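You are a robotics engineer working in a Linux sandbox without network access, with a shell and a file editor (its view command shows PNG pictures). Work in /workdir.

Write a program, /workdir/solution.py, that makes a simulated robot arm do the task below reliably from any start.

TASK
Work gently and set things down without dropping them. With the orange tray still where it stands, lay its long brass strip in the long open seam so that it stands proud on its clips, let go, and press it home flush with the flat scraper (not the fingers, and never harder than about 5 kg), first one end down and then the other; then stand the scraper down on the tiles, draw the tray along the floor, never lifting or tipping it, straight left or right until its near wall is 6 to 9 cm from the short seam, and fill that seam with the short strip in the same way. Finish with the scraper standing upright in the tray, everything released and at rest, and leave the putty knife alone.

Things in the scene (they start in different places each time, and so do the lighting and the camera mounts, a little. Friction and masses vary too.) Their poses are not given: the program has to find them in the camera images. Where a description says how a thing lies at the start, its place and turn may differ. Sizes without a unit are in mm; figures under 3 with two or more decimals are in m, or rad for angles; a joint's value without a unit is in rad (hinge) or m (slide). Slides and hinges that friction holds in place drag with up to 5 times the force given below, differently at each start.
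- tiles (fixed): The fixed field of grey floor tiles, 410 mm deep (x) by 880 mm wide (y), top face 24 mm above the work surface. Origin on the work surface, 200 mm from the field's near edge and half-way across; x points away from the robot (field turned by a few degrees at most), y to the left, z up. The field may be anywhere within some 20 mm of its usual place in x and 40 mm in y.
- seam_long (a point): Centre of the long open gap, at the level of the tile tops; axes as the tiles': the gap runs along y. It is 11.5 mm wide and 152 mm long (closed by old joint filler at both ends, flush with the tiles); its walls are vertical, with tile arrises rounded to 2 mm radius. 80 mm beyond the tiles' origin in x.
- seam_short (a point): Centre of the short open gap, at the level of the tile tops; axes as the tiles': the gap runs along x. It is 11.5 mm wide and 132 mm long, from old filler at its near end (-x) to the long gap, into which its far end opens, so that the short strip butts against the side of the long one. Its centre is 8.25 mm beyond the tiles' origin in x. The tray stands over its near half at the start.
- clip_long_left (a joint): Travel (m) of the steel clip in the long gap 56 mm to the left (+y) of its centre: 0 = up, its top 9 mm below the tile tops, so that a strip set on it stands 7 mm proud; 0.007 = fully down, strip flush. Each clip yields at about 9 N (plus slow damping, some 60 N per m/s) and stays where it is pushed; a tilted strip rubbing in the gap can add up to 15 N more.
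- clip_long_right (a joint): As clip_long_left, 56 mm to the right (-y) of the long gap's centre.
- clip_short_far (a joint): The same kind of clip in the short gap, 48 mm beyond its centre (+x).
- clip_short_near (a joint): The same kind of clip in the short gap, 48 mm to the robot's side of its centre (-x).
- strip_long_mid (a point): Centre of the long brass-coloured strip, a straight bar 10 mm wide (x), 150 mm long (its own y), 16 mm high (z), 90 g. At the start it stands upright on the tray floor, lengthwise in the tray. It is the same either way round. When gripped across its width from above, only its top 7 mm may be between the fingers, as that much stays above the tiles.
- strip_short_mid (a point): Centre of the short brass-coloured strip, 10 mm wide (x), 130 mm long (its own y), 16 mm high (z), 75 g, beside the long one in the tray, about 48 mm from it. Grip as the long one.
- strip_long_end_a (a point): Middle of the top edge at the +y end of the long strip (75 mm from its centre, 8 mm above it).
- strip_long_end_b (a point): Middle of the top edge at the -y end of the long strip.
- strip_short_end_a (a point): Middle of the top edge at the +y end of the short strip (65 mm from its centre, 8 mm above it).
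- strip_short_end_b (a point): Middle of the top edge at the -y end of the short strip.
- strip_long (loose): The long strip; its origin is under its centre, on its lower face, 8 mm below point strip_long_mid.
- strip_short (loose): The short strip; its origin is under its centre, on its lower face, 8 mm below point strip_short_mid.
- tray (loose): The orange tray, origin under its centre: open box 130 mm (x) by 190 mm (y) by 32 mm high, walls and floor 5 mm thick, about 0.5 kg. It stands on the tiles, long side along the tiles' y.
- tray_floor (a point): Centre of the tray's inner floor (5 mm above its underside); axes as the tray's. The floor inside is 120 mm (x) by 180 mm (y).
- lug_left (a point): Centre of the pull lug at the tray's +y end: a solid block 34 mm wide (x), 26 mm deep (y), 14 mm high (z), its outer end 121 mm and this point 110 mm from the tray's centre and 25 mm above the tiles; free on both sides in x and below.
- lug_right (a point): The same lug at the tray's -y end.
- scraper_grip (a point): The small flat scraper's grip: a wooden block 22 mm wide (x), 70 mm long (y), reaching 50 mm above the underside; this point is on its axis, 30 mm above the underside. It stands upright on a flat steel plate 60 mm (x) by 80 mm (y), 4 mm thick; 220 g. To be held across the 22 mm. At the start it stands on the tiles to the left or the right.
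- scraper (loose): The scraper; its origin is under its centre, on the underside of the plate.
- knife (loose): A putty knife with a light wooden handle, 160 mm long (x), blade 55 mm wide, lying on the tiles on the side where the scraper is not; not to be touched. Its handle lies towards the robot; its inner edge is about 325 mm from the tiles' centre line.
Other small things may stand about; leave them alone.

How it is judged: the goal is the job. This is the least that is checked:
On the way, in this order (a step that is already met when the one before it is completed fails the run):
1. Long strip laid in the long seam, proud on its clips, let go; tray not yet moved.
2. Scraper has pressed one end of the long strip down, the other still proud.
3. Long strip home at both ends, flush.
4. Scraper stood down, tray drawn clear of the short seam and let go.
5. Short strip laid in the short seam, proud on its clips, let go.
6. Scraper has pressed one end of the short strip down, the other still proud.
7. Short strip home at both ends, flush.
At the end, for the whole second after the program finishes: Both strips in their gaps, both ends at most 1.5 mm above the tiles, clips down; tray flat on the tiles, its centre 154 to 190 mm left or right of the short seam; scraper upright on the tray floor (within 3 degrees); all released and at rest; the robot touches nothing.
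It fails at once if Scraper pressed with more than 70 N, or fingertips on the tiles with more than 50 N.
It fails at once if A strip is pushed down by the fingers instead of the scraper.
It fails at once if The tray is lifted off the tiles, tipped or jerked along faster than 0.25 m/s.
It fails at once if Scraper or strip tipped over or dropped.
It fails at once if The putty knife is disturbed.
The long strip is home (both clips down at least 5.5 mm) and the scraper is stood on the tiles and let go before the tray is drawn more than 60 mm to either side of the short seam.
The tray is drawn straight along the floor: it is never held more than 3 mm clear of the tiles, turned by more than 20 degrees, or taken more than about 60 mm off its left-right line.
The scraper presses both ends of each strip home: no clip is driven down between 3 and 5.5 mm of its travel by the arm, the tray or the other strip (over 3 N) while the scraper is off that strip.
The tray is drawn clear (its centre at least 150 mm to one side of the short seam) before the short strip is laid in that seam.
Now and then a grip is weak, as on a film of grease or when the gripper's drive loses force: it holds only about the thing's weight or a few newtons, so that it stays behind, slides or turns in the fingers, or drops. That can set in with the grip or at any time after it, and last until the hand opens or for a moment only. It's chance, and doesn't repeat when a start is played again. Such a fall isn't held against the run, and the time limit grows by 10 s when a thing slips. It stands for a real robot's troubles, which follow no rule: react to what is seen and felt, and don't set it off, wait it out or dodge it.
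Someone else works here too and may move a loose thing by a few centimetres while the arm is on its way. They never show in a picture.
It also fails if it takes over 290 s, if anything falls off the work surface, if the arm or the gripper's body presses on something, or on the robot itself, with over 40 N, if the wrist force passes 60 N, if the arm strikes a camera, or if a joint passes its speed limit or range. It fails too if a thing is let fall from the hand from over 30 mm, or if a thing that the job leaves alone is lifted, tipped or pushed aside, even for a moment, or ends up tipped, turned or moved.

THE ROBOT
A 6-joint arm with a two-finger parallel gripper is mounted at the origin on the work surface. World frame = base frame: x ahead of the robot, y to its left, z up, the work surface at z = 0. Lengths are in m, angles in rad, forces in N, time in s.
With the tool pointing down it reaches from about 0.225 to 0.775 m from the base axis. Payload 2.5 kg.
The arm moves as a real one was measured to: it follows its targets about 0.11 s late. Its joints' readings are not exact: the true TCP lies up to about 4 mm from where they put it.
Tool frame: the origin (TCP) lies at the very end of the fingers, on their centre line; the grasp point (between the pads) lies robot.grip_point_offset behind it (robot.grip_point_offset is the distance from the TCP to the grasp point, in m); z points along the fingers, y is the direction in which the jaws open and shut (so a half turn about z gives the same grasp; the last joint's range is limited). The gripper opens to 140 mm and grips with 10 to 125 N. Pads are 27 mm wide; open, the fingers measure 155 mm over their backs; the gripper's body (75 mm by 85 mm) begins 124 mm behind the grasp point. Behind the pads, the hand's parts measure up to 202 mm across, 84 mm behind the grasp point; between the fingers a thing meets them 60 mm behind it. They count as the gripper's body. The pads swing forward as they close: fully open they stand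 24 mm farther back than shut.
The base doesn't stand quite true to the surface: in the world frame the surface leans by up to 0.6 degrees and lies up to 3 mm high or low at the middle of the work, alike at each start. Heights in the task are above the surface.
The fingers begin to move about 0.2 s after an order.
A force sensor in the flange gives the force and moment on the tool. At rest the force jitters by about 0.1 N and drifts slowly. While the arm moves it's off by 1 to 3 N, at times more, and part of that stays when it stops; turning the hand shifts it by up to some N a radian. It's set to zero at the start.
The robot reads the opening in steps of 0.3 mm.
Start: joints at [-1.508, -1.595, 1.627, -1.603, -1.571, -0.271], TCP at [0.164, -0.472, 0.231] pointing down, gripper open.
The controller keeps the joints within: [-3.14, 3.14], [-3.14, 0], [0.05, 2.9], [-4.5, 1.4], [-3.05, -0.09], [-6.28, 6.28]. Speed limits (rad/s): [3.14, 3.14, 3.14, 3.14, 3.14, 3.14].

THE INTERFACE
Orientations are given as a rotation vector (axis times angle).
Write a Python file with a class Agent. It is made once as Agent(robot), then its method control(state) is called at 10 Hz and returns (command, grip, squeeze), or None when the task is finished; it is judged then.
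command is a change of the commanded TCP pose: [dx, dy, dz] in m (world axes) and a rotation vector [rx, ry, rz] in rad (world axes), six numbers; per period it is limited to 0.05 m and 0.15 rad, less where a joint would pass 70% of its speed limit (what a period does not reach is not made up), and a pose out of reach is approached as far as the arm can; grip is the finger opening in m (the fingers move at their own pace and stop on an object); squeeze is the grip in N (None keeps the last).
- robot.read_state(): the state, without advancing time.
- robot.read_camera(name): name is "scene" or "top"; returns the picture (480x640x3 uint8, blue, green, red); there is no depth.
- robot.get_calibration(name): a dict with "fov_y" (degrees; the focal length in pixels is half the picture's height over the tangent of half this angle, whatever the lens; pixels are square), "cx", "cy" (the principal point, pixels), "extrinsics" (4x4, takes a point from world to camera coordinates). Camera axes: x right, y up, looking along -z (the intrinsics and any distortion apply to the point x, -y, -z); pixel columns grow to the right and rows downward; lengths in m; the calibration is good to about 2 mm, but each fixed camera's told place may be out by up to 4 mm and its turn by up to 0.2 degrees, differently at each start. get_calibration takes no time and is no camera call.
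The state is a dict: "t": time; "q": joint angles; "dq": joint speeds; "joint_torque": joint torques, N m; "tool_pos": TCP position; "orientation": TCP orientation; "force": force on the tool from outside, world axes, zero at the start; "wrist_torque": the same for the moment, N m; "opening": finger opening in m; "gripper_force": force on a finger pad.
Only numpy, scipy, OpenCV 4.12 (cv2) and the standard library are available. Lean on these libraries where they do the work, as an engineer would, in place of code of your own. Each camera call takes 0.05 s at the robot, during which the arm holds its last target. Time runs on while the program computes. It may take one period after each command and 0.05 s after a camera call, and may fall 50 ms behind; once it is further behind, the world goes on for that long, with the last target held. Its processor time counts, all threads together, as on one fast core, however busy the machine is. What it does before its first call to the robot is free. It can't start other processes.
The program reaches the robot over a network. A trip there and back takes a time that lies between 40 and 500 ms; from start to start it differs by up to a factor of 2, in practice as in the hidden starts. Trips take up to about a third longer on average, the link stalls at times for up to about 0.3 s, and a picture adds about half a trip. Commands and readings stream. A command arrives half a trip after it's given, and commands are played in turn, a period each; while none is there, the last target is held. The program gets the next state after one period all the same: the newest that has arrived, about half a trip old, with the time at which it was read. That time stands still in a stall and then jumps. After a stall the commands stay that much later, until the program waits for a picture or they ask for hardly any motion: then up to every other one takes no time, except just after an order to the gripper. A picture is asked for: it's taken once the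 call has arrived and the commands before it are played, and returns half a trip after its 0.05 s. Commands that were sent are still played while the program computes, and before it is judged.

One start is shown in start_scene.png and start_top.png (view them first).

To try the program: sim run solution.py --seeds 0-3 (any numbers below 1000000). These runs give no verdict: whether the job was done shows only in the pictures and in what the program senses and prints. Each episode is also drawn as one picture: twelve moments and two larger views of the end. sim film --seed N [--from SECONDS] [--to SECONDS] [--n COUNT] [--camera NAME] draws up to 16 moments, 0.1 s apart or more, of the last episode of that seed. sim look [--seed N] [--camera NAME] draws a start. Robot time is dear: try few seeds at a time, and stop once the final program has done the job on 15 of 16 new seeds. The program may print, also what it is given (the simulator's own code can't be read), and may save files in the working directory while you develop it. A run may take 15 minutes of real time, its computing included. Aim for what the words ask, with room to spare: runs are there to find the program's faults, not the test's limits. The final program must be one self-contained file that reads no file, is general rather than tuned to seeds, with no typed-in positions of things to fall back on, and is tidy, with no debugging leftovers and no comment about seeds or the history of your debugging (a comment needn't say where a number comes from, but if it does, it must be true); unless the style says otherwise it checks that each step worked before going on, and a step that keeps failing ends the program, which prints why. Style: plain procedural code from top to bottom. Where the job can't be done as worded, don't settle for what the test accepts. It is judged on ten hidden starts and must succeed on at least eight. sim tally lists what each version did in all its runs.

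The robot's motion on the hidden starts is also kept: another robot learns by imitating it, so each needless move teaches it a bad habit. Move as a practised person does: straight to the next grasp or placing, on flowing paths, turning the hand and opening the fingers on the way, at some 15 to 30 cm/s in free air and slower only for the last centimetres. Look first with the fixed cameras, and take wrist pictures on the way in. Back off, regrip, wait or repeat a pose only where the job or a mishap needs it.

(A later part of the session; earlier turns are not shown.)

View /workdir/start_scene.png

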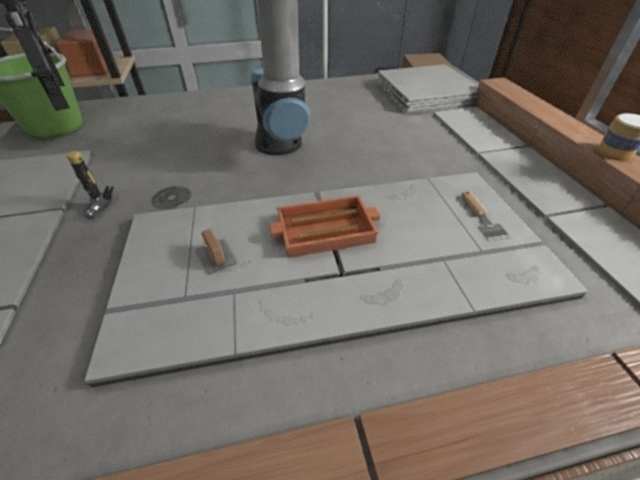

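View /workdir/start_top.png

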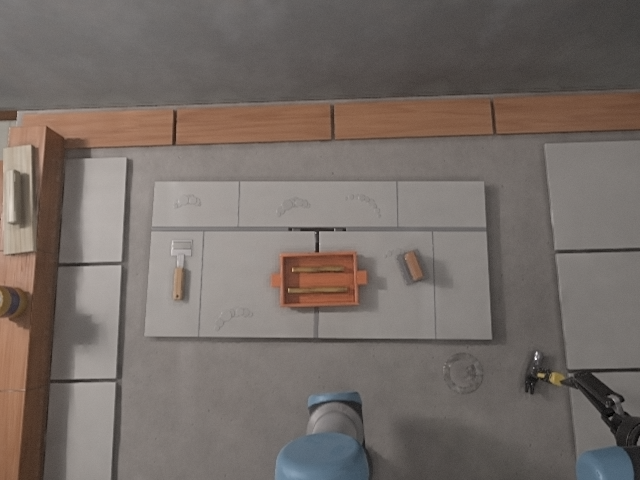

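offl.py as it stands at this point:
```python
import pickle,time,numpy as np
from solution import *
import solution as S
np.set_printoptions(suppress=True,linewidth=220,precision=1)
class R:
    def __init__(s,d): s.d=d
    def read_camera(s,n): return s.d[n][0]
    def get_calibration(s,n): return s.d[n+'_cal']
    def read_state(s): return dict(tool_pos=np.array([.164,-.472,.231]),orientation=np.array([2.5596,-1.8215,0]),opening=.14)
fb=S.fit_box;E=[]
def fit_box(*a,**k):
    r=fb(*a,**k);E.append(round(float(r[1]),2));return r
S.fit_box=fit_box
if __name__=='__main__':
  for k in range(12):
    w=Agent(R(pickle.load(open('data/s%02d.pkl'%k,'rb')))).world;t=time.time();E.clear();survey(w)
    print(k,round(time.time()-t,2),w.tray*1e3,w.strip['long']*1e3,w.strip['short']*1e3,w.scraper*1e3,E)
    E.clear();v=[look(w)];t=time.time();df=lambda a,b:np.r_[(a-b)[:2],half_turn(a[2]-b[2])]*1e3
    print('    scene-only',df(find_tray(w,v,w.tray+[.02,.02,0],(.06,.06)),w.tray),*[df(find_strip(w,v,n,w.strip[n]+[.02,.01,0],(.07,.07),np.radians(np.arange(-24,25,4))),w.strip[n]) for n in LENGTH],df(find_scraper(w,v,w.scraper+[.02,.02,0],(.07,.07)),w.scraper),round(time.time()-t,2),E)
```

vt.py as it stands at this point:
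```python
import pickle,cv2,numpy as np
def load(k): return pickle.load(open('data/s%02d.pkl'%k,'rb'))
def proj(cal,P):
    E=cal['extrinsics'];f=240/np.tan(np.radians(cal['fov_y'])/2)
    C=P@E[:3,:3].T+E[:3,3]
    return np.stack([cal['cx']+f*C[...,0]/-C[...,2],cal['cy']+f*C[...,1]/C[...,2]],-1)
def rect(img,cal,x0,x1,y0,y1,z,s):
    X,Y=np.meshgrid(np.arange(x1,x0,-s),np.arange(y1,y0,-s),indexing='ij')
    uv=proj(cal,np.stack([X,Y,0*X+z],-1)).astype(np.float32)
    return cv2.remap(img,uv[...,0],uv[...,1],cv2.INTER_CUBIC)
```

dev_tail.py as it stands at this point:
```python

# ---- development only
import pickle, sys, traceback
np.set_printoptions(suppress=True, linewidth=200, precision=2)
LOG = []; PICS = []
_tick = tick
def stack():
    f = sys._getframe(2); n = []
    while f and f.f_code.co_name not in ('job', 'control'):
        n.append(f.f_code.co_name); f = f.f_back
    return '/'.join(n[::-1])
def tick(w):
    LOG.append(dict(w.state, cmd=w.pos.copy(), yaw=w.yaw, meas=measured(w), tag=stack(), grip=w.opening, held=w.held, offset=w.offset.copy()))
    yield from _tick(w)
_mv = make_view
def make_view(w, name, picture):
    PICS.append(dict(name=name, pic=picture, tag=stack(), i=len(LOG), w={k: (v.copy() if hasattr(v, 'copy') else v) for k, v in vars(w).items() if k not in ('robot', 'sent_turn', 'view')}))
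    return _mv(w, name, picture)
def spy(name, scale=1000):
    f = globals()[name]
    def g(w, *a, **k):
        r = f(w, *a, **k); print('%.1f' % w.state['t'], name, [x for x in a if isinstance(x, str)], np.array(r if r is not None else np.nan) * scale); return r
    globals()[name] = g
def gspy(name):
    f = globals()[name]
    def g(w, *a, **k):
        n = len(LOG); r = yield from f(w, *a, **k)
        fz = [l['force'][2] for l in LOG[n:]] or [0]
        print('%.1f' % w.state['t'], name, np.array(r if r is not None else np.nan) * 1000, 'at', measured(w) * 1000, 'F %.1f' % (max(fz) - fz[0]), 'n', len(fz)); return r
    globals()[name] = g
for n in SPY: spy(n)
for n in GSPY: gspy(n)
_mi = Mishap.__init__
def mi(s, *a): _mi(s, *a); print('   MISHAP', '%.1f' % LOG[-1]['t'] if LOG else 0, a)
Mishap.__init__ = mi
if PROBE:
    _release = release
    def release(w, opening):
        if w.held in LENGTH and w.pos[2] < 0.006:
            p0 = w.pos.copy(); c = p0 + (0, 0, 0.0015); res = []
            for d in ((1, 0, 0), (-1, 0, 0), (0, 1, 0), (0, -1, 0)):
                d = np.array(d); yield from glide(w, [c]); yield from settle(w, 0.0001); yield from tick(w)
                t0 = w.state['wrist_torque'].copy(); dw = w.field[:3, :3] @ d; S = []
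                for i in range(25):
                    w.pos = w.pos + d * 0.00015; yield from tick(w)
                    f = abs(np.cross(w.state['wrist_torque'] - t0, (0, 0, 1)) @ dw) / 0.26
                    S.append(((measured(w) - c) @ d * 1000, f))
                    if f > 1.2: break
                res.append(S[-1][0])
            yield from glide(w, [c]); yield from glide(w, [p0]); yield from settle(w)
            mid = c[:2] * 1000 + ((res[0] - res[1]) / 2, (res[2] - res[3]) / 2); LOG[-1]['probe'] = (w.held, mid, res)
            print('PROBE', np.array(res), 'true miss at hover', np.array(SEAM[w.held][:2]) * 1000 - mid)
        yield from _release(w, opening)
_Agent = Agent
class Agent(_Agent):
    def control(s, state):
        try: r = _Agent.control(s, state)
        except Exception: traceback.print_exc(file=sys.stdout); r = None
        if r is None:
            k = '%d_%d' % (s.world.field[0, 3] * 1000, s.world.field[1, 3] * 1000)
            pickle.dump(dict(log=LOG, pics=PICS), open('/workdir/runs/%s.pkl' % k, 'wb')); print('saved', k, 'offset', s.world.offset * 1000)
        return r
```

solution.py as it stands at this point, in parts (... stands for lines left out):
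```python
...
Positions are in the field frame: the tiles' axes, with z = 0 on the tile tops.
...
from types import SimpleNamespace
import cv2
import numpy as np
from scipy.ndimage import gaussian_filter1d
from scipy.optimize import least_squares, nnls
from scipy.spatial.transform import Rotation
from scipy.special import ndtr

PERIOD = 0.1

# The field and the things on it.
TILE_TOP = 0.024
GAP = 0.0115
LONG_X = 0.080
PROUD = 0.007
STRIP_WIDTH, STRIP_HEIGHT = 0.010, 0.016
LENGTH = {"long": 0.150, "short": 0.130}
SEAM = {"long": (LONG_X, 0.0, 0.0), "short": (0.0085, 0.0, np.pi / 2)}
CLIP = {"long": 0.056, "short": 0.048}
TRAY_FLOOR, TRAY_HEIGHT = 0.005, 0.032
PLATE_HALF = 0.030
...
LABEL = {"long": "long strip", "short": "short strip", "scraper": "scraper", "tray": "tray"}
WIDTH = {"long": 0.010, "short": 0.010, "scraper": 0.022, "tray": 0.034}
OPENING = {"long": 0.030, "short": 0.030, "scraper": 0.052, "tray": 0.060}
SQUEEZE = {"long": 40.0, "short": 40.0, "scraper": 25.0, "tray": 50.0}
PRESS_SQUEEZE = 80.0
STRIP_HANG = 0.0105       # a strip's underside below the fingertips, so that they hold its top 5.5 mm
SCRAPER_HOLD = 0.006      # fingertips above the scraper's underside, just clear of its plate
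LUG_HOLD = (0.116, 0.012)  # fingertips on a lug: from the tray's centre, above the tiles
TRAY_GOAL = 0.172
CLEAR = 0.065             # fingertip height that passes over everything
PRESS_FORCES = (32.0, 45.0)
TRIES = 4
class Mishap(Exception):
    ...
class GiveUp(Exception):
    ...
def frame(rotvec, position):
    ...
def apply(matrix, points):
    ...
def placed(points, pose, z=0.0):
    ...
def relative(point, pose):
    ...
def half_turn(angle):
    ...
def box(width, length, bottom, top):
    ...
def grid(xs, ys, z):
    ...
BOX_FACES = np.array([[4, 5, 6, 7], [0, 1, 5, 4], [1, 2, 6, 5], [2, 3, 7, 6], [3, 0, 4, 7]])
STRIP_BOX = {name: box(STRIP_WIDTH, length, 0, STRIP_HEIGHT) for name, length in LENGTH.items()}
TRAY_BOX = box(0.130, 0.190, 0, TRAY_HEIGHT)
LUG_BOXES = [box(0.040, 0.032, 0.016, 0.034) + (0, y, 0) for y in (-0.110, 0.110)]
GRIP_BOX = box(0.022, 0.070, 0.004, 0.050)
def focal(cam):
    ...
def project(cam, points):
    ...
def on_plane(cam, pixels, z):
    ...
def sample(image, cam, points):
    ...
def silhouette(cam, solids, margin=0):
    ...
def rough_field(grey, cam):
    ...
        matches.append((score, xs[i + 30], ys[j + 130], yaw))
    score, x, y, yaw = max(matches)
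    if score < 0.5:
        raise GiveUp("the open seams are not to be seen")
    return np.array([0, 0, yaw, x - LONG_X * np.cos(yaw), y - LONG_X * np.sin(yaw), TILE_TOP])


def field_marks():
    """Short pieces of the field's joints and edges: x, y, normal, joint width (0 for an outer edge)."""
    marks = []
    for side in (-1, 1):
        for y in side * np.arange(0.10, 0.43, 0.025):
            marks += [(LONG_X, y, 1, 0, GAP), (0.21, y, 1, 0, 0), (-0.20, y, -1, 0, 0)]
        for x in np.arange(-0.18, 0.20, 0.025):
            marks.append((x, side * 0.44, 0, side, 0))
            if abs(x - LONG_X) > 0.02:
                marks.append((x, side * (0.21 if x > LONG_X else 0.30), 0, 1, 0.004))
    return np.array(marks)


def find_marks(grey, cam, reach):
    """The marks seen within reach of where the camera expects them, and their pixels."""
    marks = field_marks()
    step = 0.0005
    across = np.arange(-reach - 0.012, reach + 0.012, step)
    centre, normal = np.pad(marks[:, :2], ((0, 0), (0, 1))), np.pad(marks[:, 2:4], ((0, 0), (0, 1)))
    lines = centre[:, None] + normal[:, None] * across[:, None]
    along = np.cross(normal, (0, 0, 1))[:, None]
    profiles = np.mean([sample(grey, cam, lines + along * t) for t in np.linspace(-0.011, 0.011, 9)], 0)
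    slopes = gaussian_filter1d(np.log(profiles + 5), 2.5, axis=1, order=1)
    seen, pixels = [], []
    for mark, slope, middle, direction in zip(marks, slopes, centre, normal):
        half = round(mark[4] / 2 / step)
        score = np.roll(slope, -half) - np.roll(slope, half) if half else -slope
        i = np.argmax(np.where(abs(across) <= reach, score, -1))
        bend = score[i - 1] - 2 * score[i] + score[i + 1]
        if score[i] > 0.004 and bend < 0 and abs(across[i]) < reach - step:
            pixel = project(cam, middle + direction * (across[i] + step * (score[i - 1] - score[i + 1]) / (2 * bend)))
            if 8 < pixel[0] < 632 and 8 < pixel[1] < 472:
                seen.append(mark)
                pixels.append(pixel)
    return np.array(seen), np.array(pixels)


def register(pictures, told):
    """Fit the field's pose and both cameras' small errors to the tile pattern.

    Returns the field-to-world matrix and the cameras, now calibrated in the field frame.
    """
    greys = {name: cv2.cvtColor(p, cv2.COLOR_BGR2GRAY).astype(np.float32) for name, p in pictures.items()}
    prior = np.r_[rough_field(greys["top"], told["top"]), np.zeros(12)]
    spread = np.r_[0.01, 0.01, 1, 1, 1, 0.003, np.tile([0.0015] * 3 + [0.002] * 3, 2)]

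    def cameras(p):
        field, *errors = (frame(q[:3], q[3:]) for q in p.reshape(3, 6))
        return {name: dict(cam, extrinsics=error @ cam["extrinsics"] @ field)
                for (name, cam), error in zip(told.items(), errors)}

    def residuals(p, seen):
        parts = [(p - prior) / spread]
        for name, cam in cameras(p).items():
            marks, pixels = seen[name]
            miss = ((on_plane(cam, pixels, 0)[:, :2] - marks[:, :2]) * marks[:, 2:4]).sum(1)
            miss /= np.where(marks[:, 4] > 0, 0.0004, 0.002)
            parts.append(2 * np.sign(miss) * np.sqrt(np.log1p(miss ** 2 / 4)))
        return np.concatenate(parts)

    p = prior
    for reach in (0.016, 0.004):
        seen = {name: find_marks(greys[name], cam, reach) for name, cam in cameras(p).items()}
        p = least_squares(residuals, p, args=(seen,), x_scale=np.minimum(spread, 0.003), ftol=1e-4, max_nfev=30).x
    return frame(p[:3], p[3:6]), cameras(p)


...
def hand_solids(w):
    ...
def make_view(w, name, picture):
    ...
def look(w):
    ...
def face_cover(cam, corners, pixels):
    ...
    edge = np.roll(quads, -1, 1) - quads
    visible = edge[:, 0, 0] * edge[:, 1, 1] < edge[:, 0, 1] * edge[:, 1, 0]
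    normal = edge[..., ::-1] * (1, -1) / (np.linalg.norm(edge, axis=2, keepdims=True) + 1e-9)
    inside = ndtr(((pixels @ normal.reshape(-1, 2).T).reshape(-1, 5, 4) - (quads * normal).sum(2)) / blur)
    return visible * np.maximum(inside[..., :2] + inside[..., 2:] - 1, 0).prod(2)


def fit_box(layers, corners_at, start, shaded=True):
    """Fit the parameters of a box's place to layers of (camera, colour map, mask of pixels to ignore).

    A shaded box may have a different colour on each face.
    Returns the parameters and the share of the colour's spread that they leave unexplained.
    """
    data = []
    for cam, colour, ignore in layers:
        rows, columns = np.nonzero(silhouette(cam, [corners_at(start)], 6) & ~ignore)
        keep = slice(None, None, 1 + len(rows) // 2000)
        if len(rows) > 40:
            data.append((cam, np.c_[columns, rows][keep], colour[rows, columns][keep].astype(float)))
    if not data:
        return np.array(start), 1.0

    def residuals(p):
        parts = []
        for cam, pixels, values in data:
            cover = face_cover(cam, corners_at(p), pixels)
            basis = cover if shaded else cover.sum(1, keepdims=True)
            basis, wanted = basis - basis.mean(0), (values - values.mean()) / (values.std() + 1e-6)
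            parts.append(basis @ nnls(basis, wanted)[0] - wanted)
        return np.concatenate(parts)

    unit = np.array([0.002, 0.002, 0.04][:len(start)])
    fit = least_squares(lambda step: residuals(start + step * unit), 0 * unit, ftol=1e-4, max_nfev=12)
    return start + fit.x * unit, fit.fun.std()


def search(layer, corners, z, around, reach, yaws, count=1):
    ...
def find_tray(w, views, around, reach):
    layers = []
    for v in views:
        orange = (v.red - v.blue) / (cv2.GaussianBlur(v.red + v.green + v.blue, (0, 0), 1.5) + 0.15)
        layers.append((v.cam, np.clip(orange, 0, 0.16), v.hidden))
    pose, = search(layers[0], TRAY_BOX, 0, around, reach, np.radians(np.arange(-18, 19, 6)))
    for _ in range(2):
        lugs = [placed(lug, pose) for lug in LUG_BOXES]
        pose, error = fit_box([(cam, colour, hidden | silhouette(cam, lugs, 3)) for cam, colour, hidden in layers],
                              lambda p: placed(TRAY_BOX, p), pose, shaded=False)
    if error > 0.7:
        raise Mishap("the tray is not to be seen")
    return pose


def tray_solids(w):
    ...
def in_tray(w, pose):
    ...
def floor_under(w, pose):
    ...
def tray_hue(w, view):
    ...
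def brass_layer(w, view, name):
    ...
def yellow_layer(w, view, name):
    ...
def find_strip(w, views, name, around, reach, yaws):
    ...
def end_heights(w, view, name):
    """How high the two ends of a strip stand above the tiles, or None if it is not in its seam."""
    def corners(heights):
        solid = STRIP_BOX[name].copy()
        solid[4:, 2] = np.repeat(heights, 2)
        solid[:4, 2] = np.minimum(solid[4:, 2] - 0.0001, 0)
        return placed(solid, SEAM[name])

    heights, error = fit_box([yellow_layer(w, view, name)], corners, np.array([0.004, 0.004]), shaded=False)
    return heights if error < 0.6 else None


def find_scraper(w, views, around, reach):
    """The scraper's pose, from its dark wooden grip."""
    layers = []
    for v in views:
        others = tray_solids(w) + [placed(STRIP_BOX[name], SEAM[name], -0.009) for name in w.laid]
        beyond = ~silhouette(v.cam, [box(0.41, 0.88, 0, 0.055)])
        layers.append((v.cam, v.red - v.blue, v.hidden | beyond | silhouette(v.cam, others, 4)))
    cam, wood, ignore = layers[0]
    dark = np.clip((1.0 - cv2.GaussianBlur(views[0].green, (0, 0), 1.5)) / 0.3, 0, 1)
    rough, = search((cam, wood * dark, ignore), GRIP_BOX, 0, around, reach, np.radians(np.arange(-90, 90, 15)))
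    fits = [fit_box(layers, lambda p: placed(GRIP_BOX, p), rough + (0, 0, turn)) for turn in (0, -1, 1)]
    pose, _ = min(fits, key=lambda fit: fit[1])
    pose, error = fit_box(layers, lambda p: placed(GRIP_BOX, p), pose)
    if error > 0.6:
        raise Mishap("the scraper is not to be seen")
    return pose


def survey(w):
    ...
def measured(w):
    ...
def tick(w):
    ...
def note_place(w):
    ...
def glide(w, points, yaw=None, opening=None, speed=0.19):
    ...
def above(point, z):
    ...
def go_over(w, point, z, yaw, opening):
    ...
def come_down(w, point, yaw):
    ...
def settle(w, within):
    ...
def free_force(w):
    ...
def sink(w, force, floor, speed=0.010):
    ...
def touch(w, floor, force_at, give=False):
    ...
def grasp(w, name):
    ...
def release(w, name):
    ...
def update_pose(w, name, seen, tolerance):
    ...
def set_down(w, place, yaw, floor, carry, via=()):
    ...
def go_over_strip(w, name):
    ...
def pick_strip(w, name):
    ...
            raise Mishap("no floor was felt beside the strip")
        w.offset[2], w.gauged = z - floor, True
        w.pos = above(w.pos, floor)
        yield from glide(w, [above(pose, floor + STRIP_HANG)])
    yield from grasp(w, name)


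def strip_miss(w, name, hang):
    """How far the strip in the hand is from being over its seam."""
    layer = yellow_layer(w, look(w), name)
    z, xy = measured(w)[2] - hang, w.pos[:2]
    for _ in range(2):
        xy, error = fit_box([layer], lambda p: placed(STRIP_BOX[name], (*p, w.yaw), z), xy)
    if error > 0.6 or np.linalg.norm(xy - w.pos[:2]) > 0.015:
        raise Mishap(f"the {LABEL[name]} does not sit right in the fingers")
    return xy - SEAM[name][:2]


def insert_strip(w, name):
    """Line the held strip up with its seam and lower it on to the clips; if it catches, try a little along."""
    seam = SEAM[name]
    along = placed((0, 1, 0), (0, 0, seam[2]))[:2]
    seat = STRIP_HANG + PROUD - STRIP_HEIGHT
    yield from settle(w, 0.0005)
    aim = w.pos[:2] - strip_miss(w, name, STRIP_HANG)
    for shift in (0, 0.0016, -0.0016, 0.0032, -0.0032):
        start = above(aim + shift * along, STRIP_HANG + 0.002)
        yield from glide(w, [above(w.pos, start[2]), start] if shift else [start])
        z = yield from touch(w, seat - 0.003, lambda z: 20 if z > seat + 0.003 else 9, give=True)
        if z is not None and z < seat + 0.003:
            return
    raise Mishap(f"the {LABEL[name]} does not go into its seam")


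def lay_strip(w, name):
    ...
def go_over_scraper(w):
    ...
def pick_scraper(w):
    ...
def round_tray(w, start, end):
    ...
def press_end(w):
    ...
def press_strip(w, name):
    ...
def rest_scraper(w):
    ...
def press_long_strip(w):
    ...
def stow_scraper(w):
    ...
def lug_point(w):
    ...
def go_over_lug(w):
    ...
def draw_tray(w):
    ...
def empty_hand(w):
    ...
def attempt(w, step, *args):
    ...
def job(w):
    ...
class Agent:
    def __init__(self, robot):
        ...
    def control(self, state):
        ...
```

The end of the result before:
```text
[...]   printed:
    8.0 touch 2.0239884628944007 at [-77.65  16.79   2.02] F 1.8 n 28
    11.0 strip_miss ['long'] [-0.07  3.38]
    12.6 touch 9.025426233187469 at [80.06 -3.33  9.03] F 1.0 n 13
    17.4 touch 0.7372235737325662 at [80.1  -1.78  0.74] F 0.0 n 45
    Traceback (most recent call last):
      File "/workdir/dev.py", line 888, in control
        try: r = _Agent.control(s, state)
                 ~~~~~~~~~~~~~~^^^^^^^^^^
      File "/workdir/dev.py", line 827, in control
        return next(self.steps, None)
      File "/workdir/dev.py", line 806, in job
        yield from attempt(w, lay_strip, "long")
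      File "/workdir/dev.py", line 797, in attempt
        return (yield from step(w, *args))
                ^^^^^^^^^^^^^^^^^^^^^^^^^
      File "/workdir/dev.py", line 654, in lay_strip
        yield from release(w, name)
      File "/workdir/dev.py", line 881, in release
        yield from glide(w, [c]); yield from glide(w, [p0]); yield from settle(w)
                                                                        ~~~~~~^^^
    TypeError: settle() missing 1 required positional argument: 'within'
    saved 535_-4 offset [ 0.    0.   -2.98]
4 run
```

```bash
cd /workdir; sed -i 's/yield from settle(w)$/yield from settle(w, 0.0004)/' dev_tail.py; cat > t1.py <<'E'
from offl import *
from scipy.ndimage import gaussian_filter, shift as nshift
np.set_printoptions(precision=2)
def edge(p,s,at,sign):
    g=gaussian_filter1d(p,10,order=1)*sign;m=abs(s-at)<.004;return s[np.argmax(np.where(m,g,-1e9))]
for k in range(12):
    d=pickle.load(open('data/s%02d.pkl'%k,'rb'));w=Agent(R(d)).world;survey(w);o=[]
    for n in('top','scene'):
        im=np.mean(d[n],0).astype(np.float32);g=cv2.cvtColor(im,cv2.COLOR_BGR2GRAY);c=w.cams[n]
        s=np.arange(-.09,.09,.0001)
        p=sample(g,c,grid(np.linspace(.082,.0845,5),s,0)).mean(0)
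        a,b=edge(p,s,-.076,-1),edge(p,s,.076,1)
        p=sample(g,c,grid(np.linspace(-.195,-.17,15),s,0)).mean(0)
        e,f=edge(p,s,-.00575,-1),edge(p,s,.00575,1)
        p=sample(g,c,grid(np.linspace(.022,.038,15),s,0)).mean(0)
        h,i=edge(p,s,-.00575,-1),edge(p,s,.00575,1)
        # chroma against luma on the knife handle
        o.append((n,'ends',np.array([(a+b)/2,b-a])*1e3,'fill %.2f gap %.2f'%((e+f)*500,(h+i)*500)))
    print(k,*o)
# chroma registration: regress R-B on blurred R,G,B... find shift between channels at grey edges
for k in (0,3,6,7):
    d=pickle.load(open('data/s%02d.pkl'%k,'rb'))
    for n in('top','scene'):
        im=np.mean(d[n],0).astype(np.float32);y=cv2.cvtColor(im,cv2.COLOR_BGR2YCrCb)
        cr=y[...,1];print(k,n,'column steps even/odd',abs(np.diff(cr,axis=1))[:,0::2].mean().round(3),abs(np.diff(cr,axis=1))[:,1::2].mean().round(3),'rows',abs(np.diff(cr,axis=0))[0::2].mean().round(3),abs(np.diff(cr,axis=0))[1::2].mean().round(3))
E
python3 t1.py
python3 - <<'E'
from solution import *
import pickle,glob
rows=[]
for f in sorted(glob.glob('runs/*.pkl')):
    d=pickle.load(open(f,'rb'));r=[]
    L=[l for l in d['log'] if 'release' in l['tag']];y=[l['meas'][1]*1e3 for l in L];x=[l['meas'][0]*1e3 for l in L];print(f,'y range',min(y),max(y),'x',min(x),max(x))
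    for p in d['pics']:
        if 'strip_miss' in p['tag']:
            cam=p['w']['cams']['scene'];z=p['w']['pos'][2]-.0105
            g=grid(np.arange(.05,.1,.0002),np.arange(-.095,.095,.0002),z+.008)
            im=sample(p['pic'],cam,g);f=im.astype(float);c=((f[...,2]+f[...,1])/2-f[...,0])*5+30
            rows.append(np.hstack([im,cv2.cvtColor(c.clip(0,255).astype(np.uint8),8)]))
cv2.imwrite('pics/a.png',np.vstack(rows))
E
```

View /workdir/pics/a.png

```text
0 ('top', 'ends', array([ -0.1, 149. ]), 'fill 0.90 gap 1.20') ('scene', 'ends', array([  1.45, 150.9 ]), 'fill 0.50 gap 1.10')
1 ('top', 'ends', array([  0.1, 153.4]), 'fill 0.30 gap -0.10') ('scene', 'ends', array([ -0.45, 151.9 ]), 'fill -0.65 gap -0.10')
2 ('top', 'ends', array([  1.6, 152.6]), 'fill 1.80 gap 1.45') ('scene', 'ends', array([  1.65, 150.7 ]), 'fill 0.15 gap 1.20')
3 ('top', 'ends', array([  1.45, 151.5 ]), 'fill 1.60 gap 0.95') ('scene', 'ends', array([  1.3, 150.6]), 'fill 0.45 gap 0.65')
4 ('top', 'ends', array([  0.75, 150.9 ]), 'fill -0.30 gap 0.10') ('scene', 'ends', array([  0.8, 151.4]), 'fill 0.50 gap 0.85')
5 ('top', 'ends', array([  0.3, 152.2]), 'fill 0.80 gap 0.20') ('scene', 'ends', array([  0.8, 151.8]), 'fill 0.35 gap 0.80')
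6 ('top', 'ends', array([  1.9, 151.2]), 'fill 1.00 gap 0.70') ('scene', 'ends', array([  0.7, 151.4]), 'fill 0.60 gap 1.00')
7 ('top', 'ends', array([  1.5, 151.6]), 'fill 1.35 gap 0.85') ('scene', 'ends', array([  0.85, 150.7 ]), 'fill 0.35 gap 0.60')
8 ('top', 'ends', array([  0.35, 152.7 ]), 'fill 0.50 gap 0.65') ('scene', 'ends', array([  0.9, 151.8]), 'fill 0.40 gap 0.85')
9 ('top', 'ends', array([  0.85, 150.9 ]), 'fill 1.05 gap 0.55') ('scene', 'ends', array([  0.6, 152.2]), 'fill 0.35 gap 0.75')
10 ('top', 'ends', array([  0.85, 152.1 ]), 'fill 1.20 gap 0.90') ('scene', 'ends', array([  0.4, 152. ]), 'fill 0.25 gap 0.75')
11 ('top', 'ends', array([  2.25, 152.9 ]), 'fill 0.50 gap 1.35') ('scene', 'ends', array([  1.95, 150.7 ]), 'fill -0.30 gap 0.95')
0 top column steps even/odd 0.189 0.189 rows 0.25 0.25
0 scene column steps even/odd 0.189 0.189 rows 0.232 0.231
3 top column steps even/odd 0.174 0.174 rows 0.221 0.221
3 scene column steps even/odd 0.182 0.183 rows 0.239 0.24
6 top column steps even/odd 0.171 0.172 rows 0.222 0.222
6 scene column steps even/odd 0.18 0.18 rows 0.226 0.226
7 top column steps even/odd 0.156 0.156 rows 0.204 0.204
7 scene column steps even/odd 0.171 0.171 rows 0.227 0.227
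runs/524_-65.pkl y range -0.7655370620073889 1.5135958060100776 x 80.42321913321348 82.0964875694281
runs/535_-4.pkl y range -2.1082593121138826 0.25021141888618026 x 78.46934238103742 80.2167821649914
runs/556_-64.pkl y range 2.12763029549801 4.518973286244996 x 78.33296506554576 80.05080002831765
runs/586_31.pkl y range -0.13757007842701494 2.197126061971491 x 78.51919496067717 80.30817104113109
```

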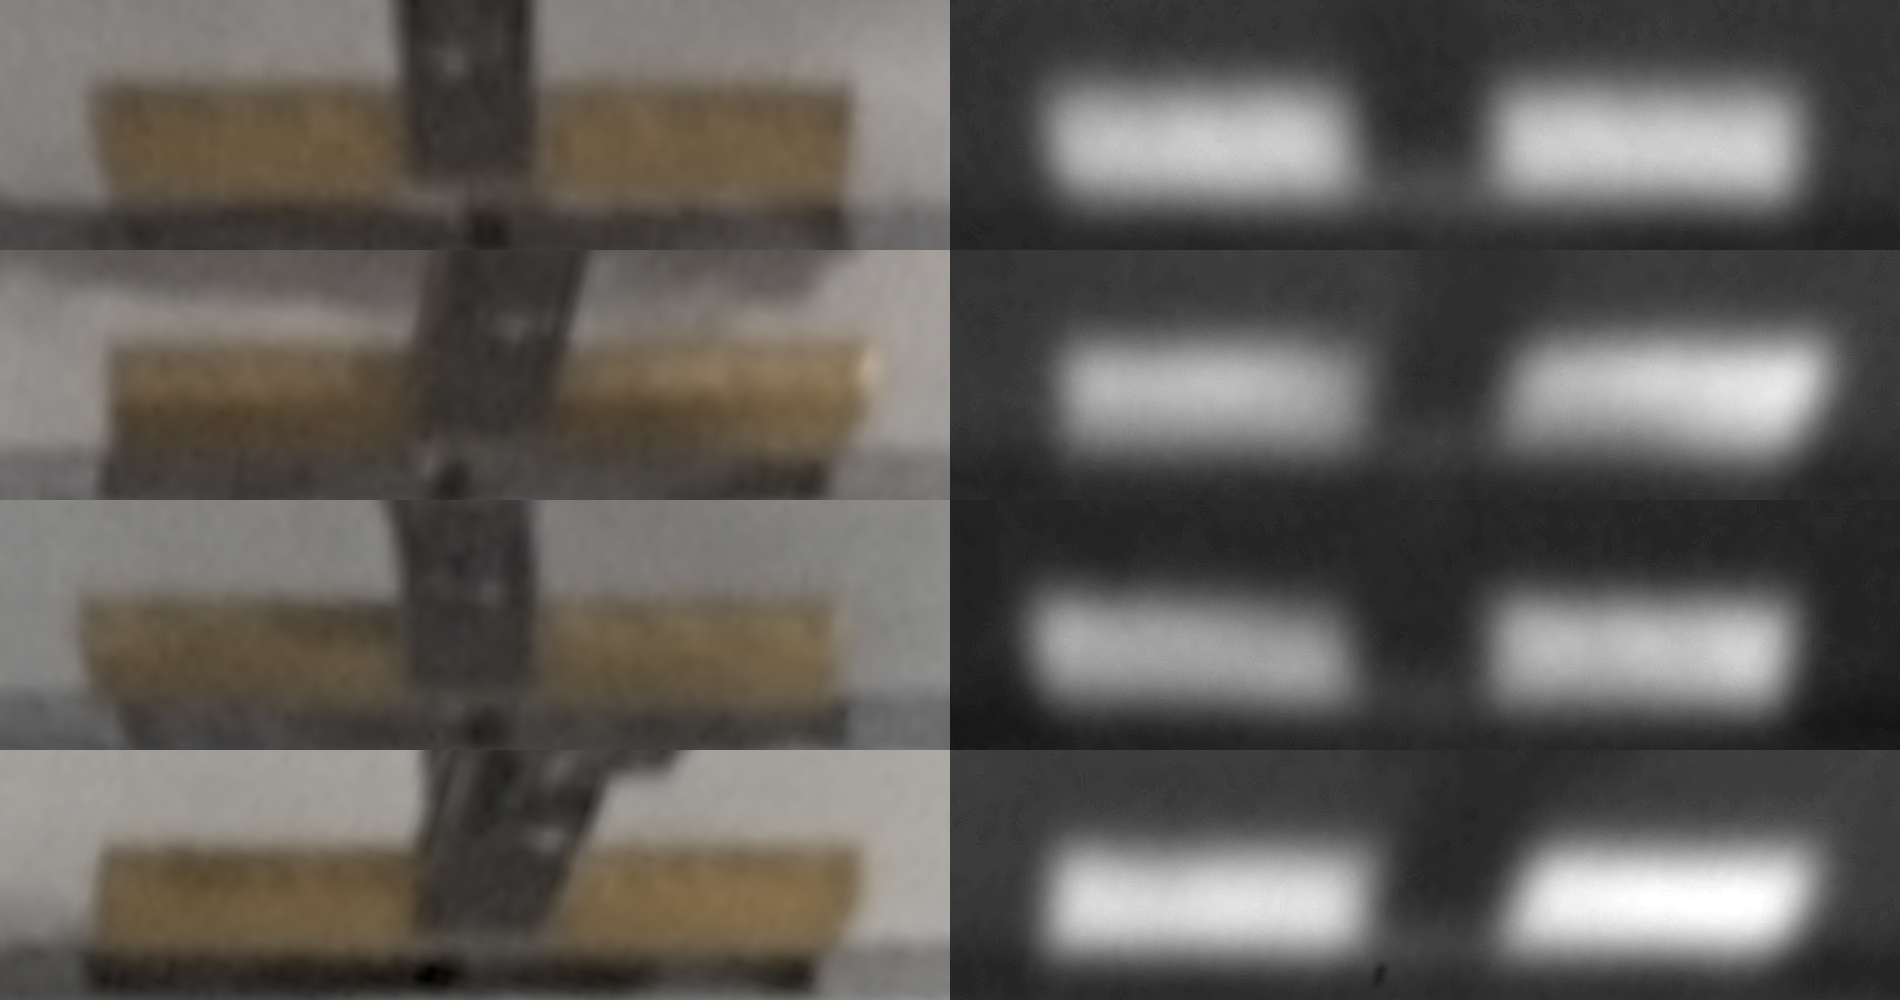

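```bash
cd /workdir; python3 - <<'E'
s=open('solution.py').read()
def rep(a,b):
    global s
    assert s.count(a)==1,(s.count(a),a); s=s.replace(a,b)
a=s.index('def field_marks');b=s.index('def find_marks')
s=s[:a]+'''def field_marks():
    """Short pieces of the field's lines.

    Each is x, y, normal, width (0 for an edge, which is dark towards its normal), half length, uncertainty.
    """
    marks = [(x, 0, 0, 1, GAP, 0.006, 0.0004) for x in (0.026, 0.038)]
    for side in (-1, 1):
        marks.append((LONG_X + 0.003, side * 0.076, 0, -side, 0, 0.0015, 0.0005))
        for y in side * np.arange(0.10, 0.43, 0.025):
            marks.append((LONG_X, y, 1, 0, GAP, 0.011, 0.0004))
            marks += [(x, y, np.sign(x), 0, 0, 0.011, 0.002) for x in (-0.20, 0.21)]
        for x in np.arange(-0.18, 0.20, 0.025):
            marks.append((x, side * 0.44, 0, side, 0, 0.011, 0.004))
            if abs(x - LONG_X) > 0.02:
                marks.append((x, side * (0.21 if x > LONG_X else 0.30), 0, 1, THIN_JOINT, 0.011, 0.0004))
    return np.array(marks)


'''+s[b:]
rep("GAP = 0.0115\n","GAP = 0.0115\nTHIN_JOINT = 0.004\n")
rep("along = np.cross(normal, (0, 0, 1))[:, None]","along = (np.cross(normal, (0, 0, 1)) * marks[:, 5:6])[:, None]")
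rep("np.linspace(-0.011, 0.011, 9)","np.linspace(-1, 1, 9)")
rep("np.zeros(12)]","np.zeros(13)]")
rep("[0.002] * 3, 2)]","[0.002] * 3, 2), 0.002]")
rep("p.reshape(3, 6)","p[:18].reshape(3, 6)")
rep("            miss /= np.where(marks[:, 4] > 0, 0.0004, 0.002)\n","            miss = (miss - p[18] * (marks[:, 4] == THIN_JOINT)) / marks[:, 6]\n")
rep("""    Returns the field-to-world""","""    One more unknown is how far side light shifts the look of all thin joints.
    Returns the field-to-world""")
rep("for reach in (0.016, 0.004):","for reach in (0.016, 0.004, 0.003):")
a=s.index('def fit_box');b=s.index('    unit = np.array')
s=s[:a]+'''def fit_box(layers, corners_at, start, knots=4, faces_differ=True):
    """Fit the parameters of a box's place to layers of (camera, colour map, mask of pixels to ignore).

    The box's colour is left free at a few knots along its length, so that shading does not pull the fit.
    Returns the parameters and the share of the colour's spread that they leave unexplained.
    """
    data = []
    for cam, colour, ignore in layers:
        rows, columns = np.nonzero(silhouette(cam, [corners_at(start)], 6) & ~ignore)
        if len(rows) > 40:
            pixels = np.c_[columns, rows][::1 + len(rows) // 1500]
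            a, b = project(cam, corners_at(start)[[4, 7]])
            along = np.clip((pixels - a) @ (b - a) / np.sum((b - a) ** 2), 0, 1)
            blend = np.maximum(1 - abs(along[:, None] * (knots - 1) - np.arange(knots)), 0)
            values = colour[pixels[:, 1], pixels[:, 0]].astype(float)
            data.append((cam, pixels, blend, (values - values.mean()) / (values.std() + 1e-6)))
    if not data:
        return np.array(start), 1.0

    def residuals(p):
        parts = []
        for cam, pixels, blend, values in data:
            cover = face_cover(cam, corners_at(p), pixels)
            basis = cover.sum(1, keepdims=True) * blend
            if faces_differ:
                basis = np.c_[cover[:, :1] * blend, cover[:, 1:].sum(1, keepdims=True) * blend]
            basis = basis - basis.mean(0)
            parts.append(basis @ nnls(basis, values)[0] - values)
        return np.concatenate(parts)

'''+s[b:]
rep("pose, shaded=False)","pose, knots=1, faces_differ=False)")
rep("0.004]), shaded=False)","0.004]), faces_differ=False)")
rep("rough + (0, 0, turn))","rough + (0, 0, turn), knots=1)")
rep("placed(GRIP_BOX, p), pose)","placed(GRIP_BOX, p), pose, knots=1)")
open('solution.py','w').write(s)
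E
cat > t2.py <<'E'
from offl import *
import glob
np.set_printoptions(precision=2)
T={('old/556_-64','long'):(0,1.22,-2.74),('old/571_-38','long'):(3,1.49,-.57),('old/586_31','long'):(4,.56,-1.04),('old/571_-38','short'):(3,-.2,.9),('old/556_-64','short'):(0,0,0),('old/586_31','short'):(4,0,0),
('runs/524_-65','long'):(2,-1.26,-.37),('runs/535_-4','long'):(6,.66,.93),('runs/556_-64','long'):(0,.81,-3.32),('runs/586_31','long'):(4,.59,-1.03)}
for (f,n),(k,tx,ty) in T.items():
    d=pickle.load(open(f+'.pkl','rb'));w=Agent(R(pickle.load(open('data/s%02d.pkl'%k,'rb')))).world;survey(w)
    p=[p for p in d['pics'] if 'strip_miss' in p['tag'] or 'held_strip' in p['tag']][n=='short'];o=p['w']
    w.pos,w.yaw,w.state=o['pos'],o['yaw'],o['state'];w.offset=apply(np.linalg.inv(w.field),w.state['tool_pos'])-(apply(np.linalg.inv(o['field']),w.state['tool_pos'])-o['offset'])
    if n=='short': w.laid=['long'];w.pose['tray']=o['tray']
    w.view=make_view(w,'scene',p['pic']);E.clear()
    print(f,n,strip_miss(w,n,.0105)*1e3-(tx,ty),E)
E
python3 t2.py; python3 t1.py | head -12
```

```text
old/556_-64 long [-0.11 -0.47] [0.09, 0.09]
old/571_-38 long [ 0.13 -1.65] [0.07, 0.08]
old/586_31 long [ 0.23 -1.57] [0.08, 0.08]
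old/571_-38 short [-1.14 -1.94] [0.06, 0.06]
old/556_-64 short [ 8.14 -1.16] [0.07, 0.07]
old/586_31 short [ 0.97 -1.68] [0.14, 0.13]
runs/524_-65 long [-0.35 -0.47] [0.09, 0.09]
runs/535_-4 long [-0.94 -0.19] [0.12, 0.12]
runs/556_-64 long [-0.3  -0.31] [0.09, 0.09]
runs/586_31 long [ 0.14 -1.68] [0.08, 0.08]
0 ('top', 'ends', array([ -1.2, 149. ]), 'fill -0.30 gap 0.05') ('scene', 'ends', array([  0.3, 151. ]), 'fill -0.60 gap -0.10')
1 ('top', 'ends', array([ -0.4, 153.4]), 'fill -0.20 gap -0.60') ('scene', 'ends', array([ -0.95, 151.9 ]), 'fill -1.15 gap -0.60')
2 ('top', 'ends', array([  0.8, 152.6]), 'fill 0.90 gap 0.65') ('scene', 'ends', array([  0.85, 150.7 ]), 'fill -0.55 gap 0.30')
3 ('top', 'ends', array([ -0.4, 151.6]), 'fill -0.40 gap -0.95') ('scene', 'ends', array([ -0.6, 150.6]), 'fill -1.35 gap -1.25')
4 ('top', 'ends', array([ -0.65, 150.9 ]), 'fill -1.95 gap -1.40') ('scene', 'ends', array([ -0.7, 151.4]), 'fill -0.95 gap -0.65')
5 ('top', 'ends', array([ -0.75, 152.3 ]), 'fill -0.40 gap -0.90') ('scene', 'ends', array([ -0.3, 151.8]), 'fill -0.65 gap -0.25')
6 ('top', 'ends', array([  0.75, 151.3 ]), 'fill -0.25 gap -0.50') ('scene', 'ends', array([ -0.4, 151.4]), 'fill -0.50 gap -0.10')
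7 ('top', 'ends', array([  0.4, 151.6]), 'fill 0.20 gap -0.25') ('scene', 'ends', array([ -0.2, 150.8]), 'fill -0.65 gap -0.45')
8 ('top', 'ends', array([ -0.75, 152.7 ]), 'fill -0.75 gap -0.50') ('scene', 'ends', array([ -0.25, 151.9 ]), 'fill -0.60 gap -0.35')
9 ('top', 'ends', array([ -0.35, 150.9 ]), 'fill -0.25 gap -0.65') ('scene', 'ends', array([ -0.6, 152.2]), 'fill -0.75 gap -0.35')
10 ('top', 'ends', array([  0.05, 152.1 ]), 'fill 0.30 gap 0.10') ('scene', 'ends', array([ -0.5, 152. ]), 'fill -0.55 gap -0.10')
11 ('top', 'ends', array([  0.15, 152.9 ]), 'fill -1.75 gap -0.75') ('scene', 'ends', array([ -0.15, 150.7 ]), 'fill -2.25 gap -1.10')
```

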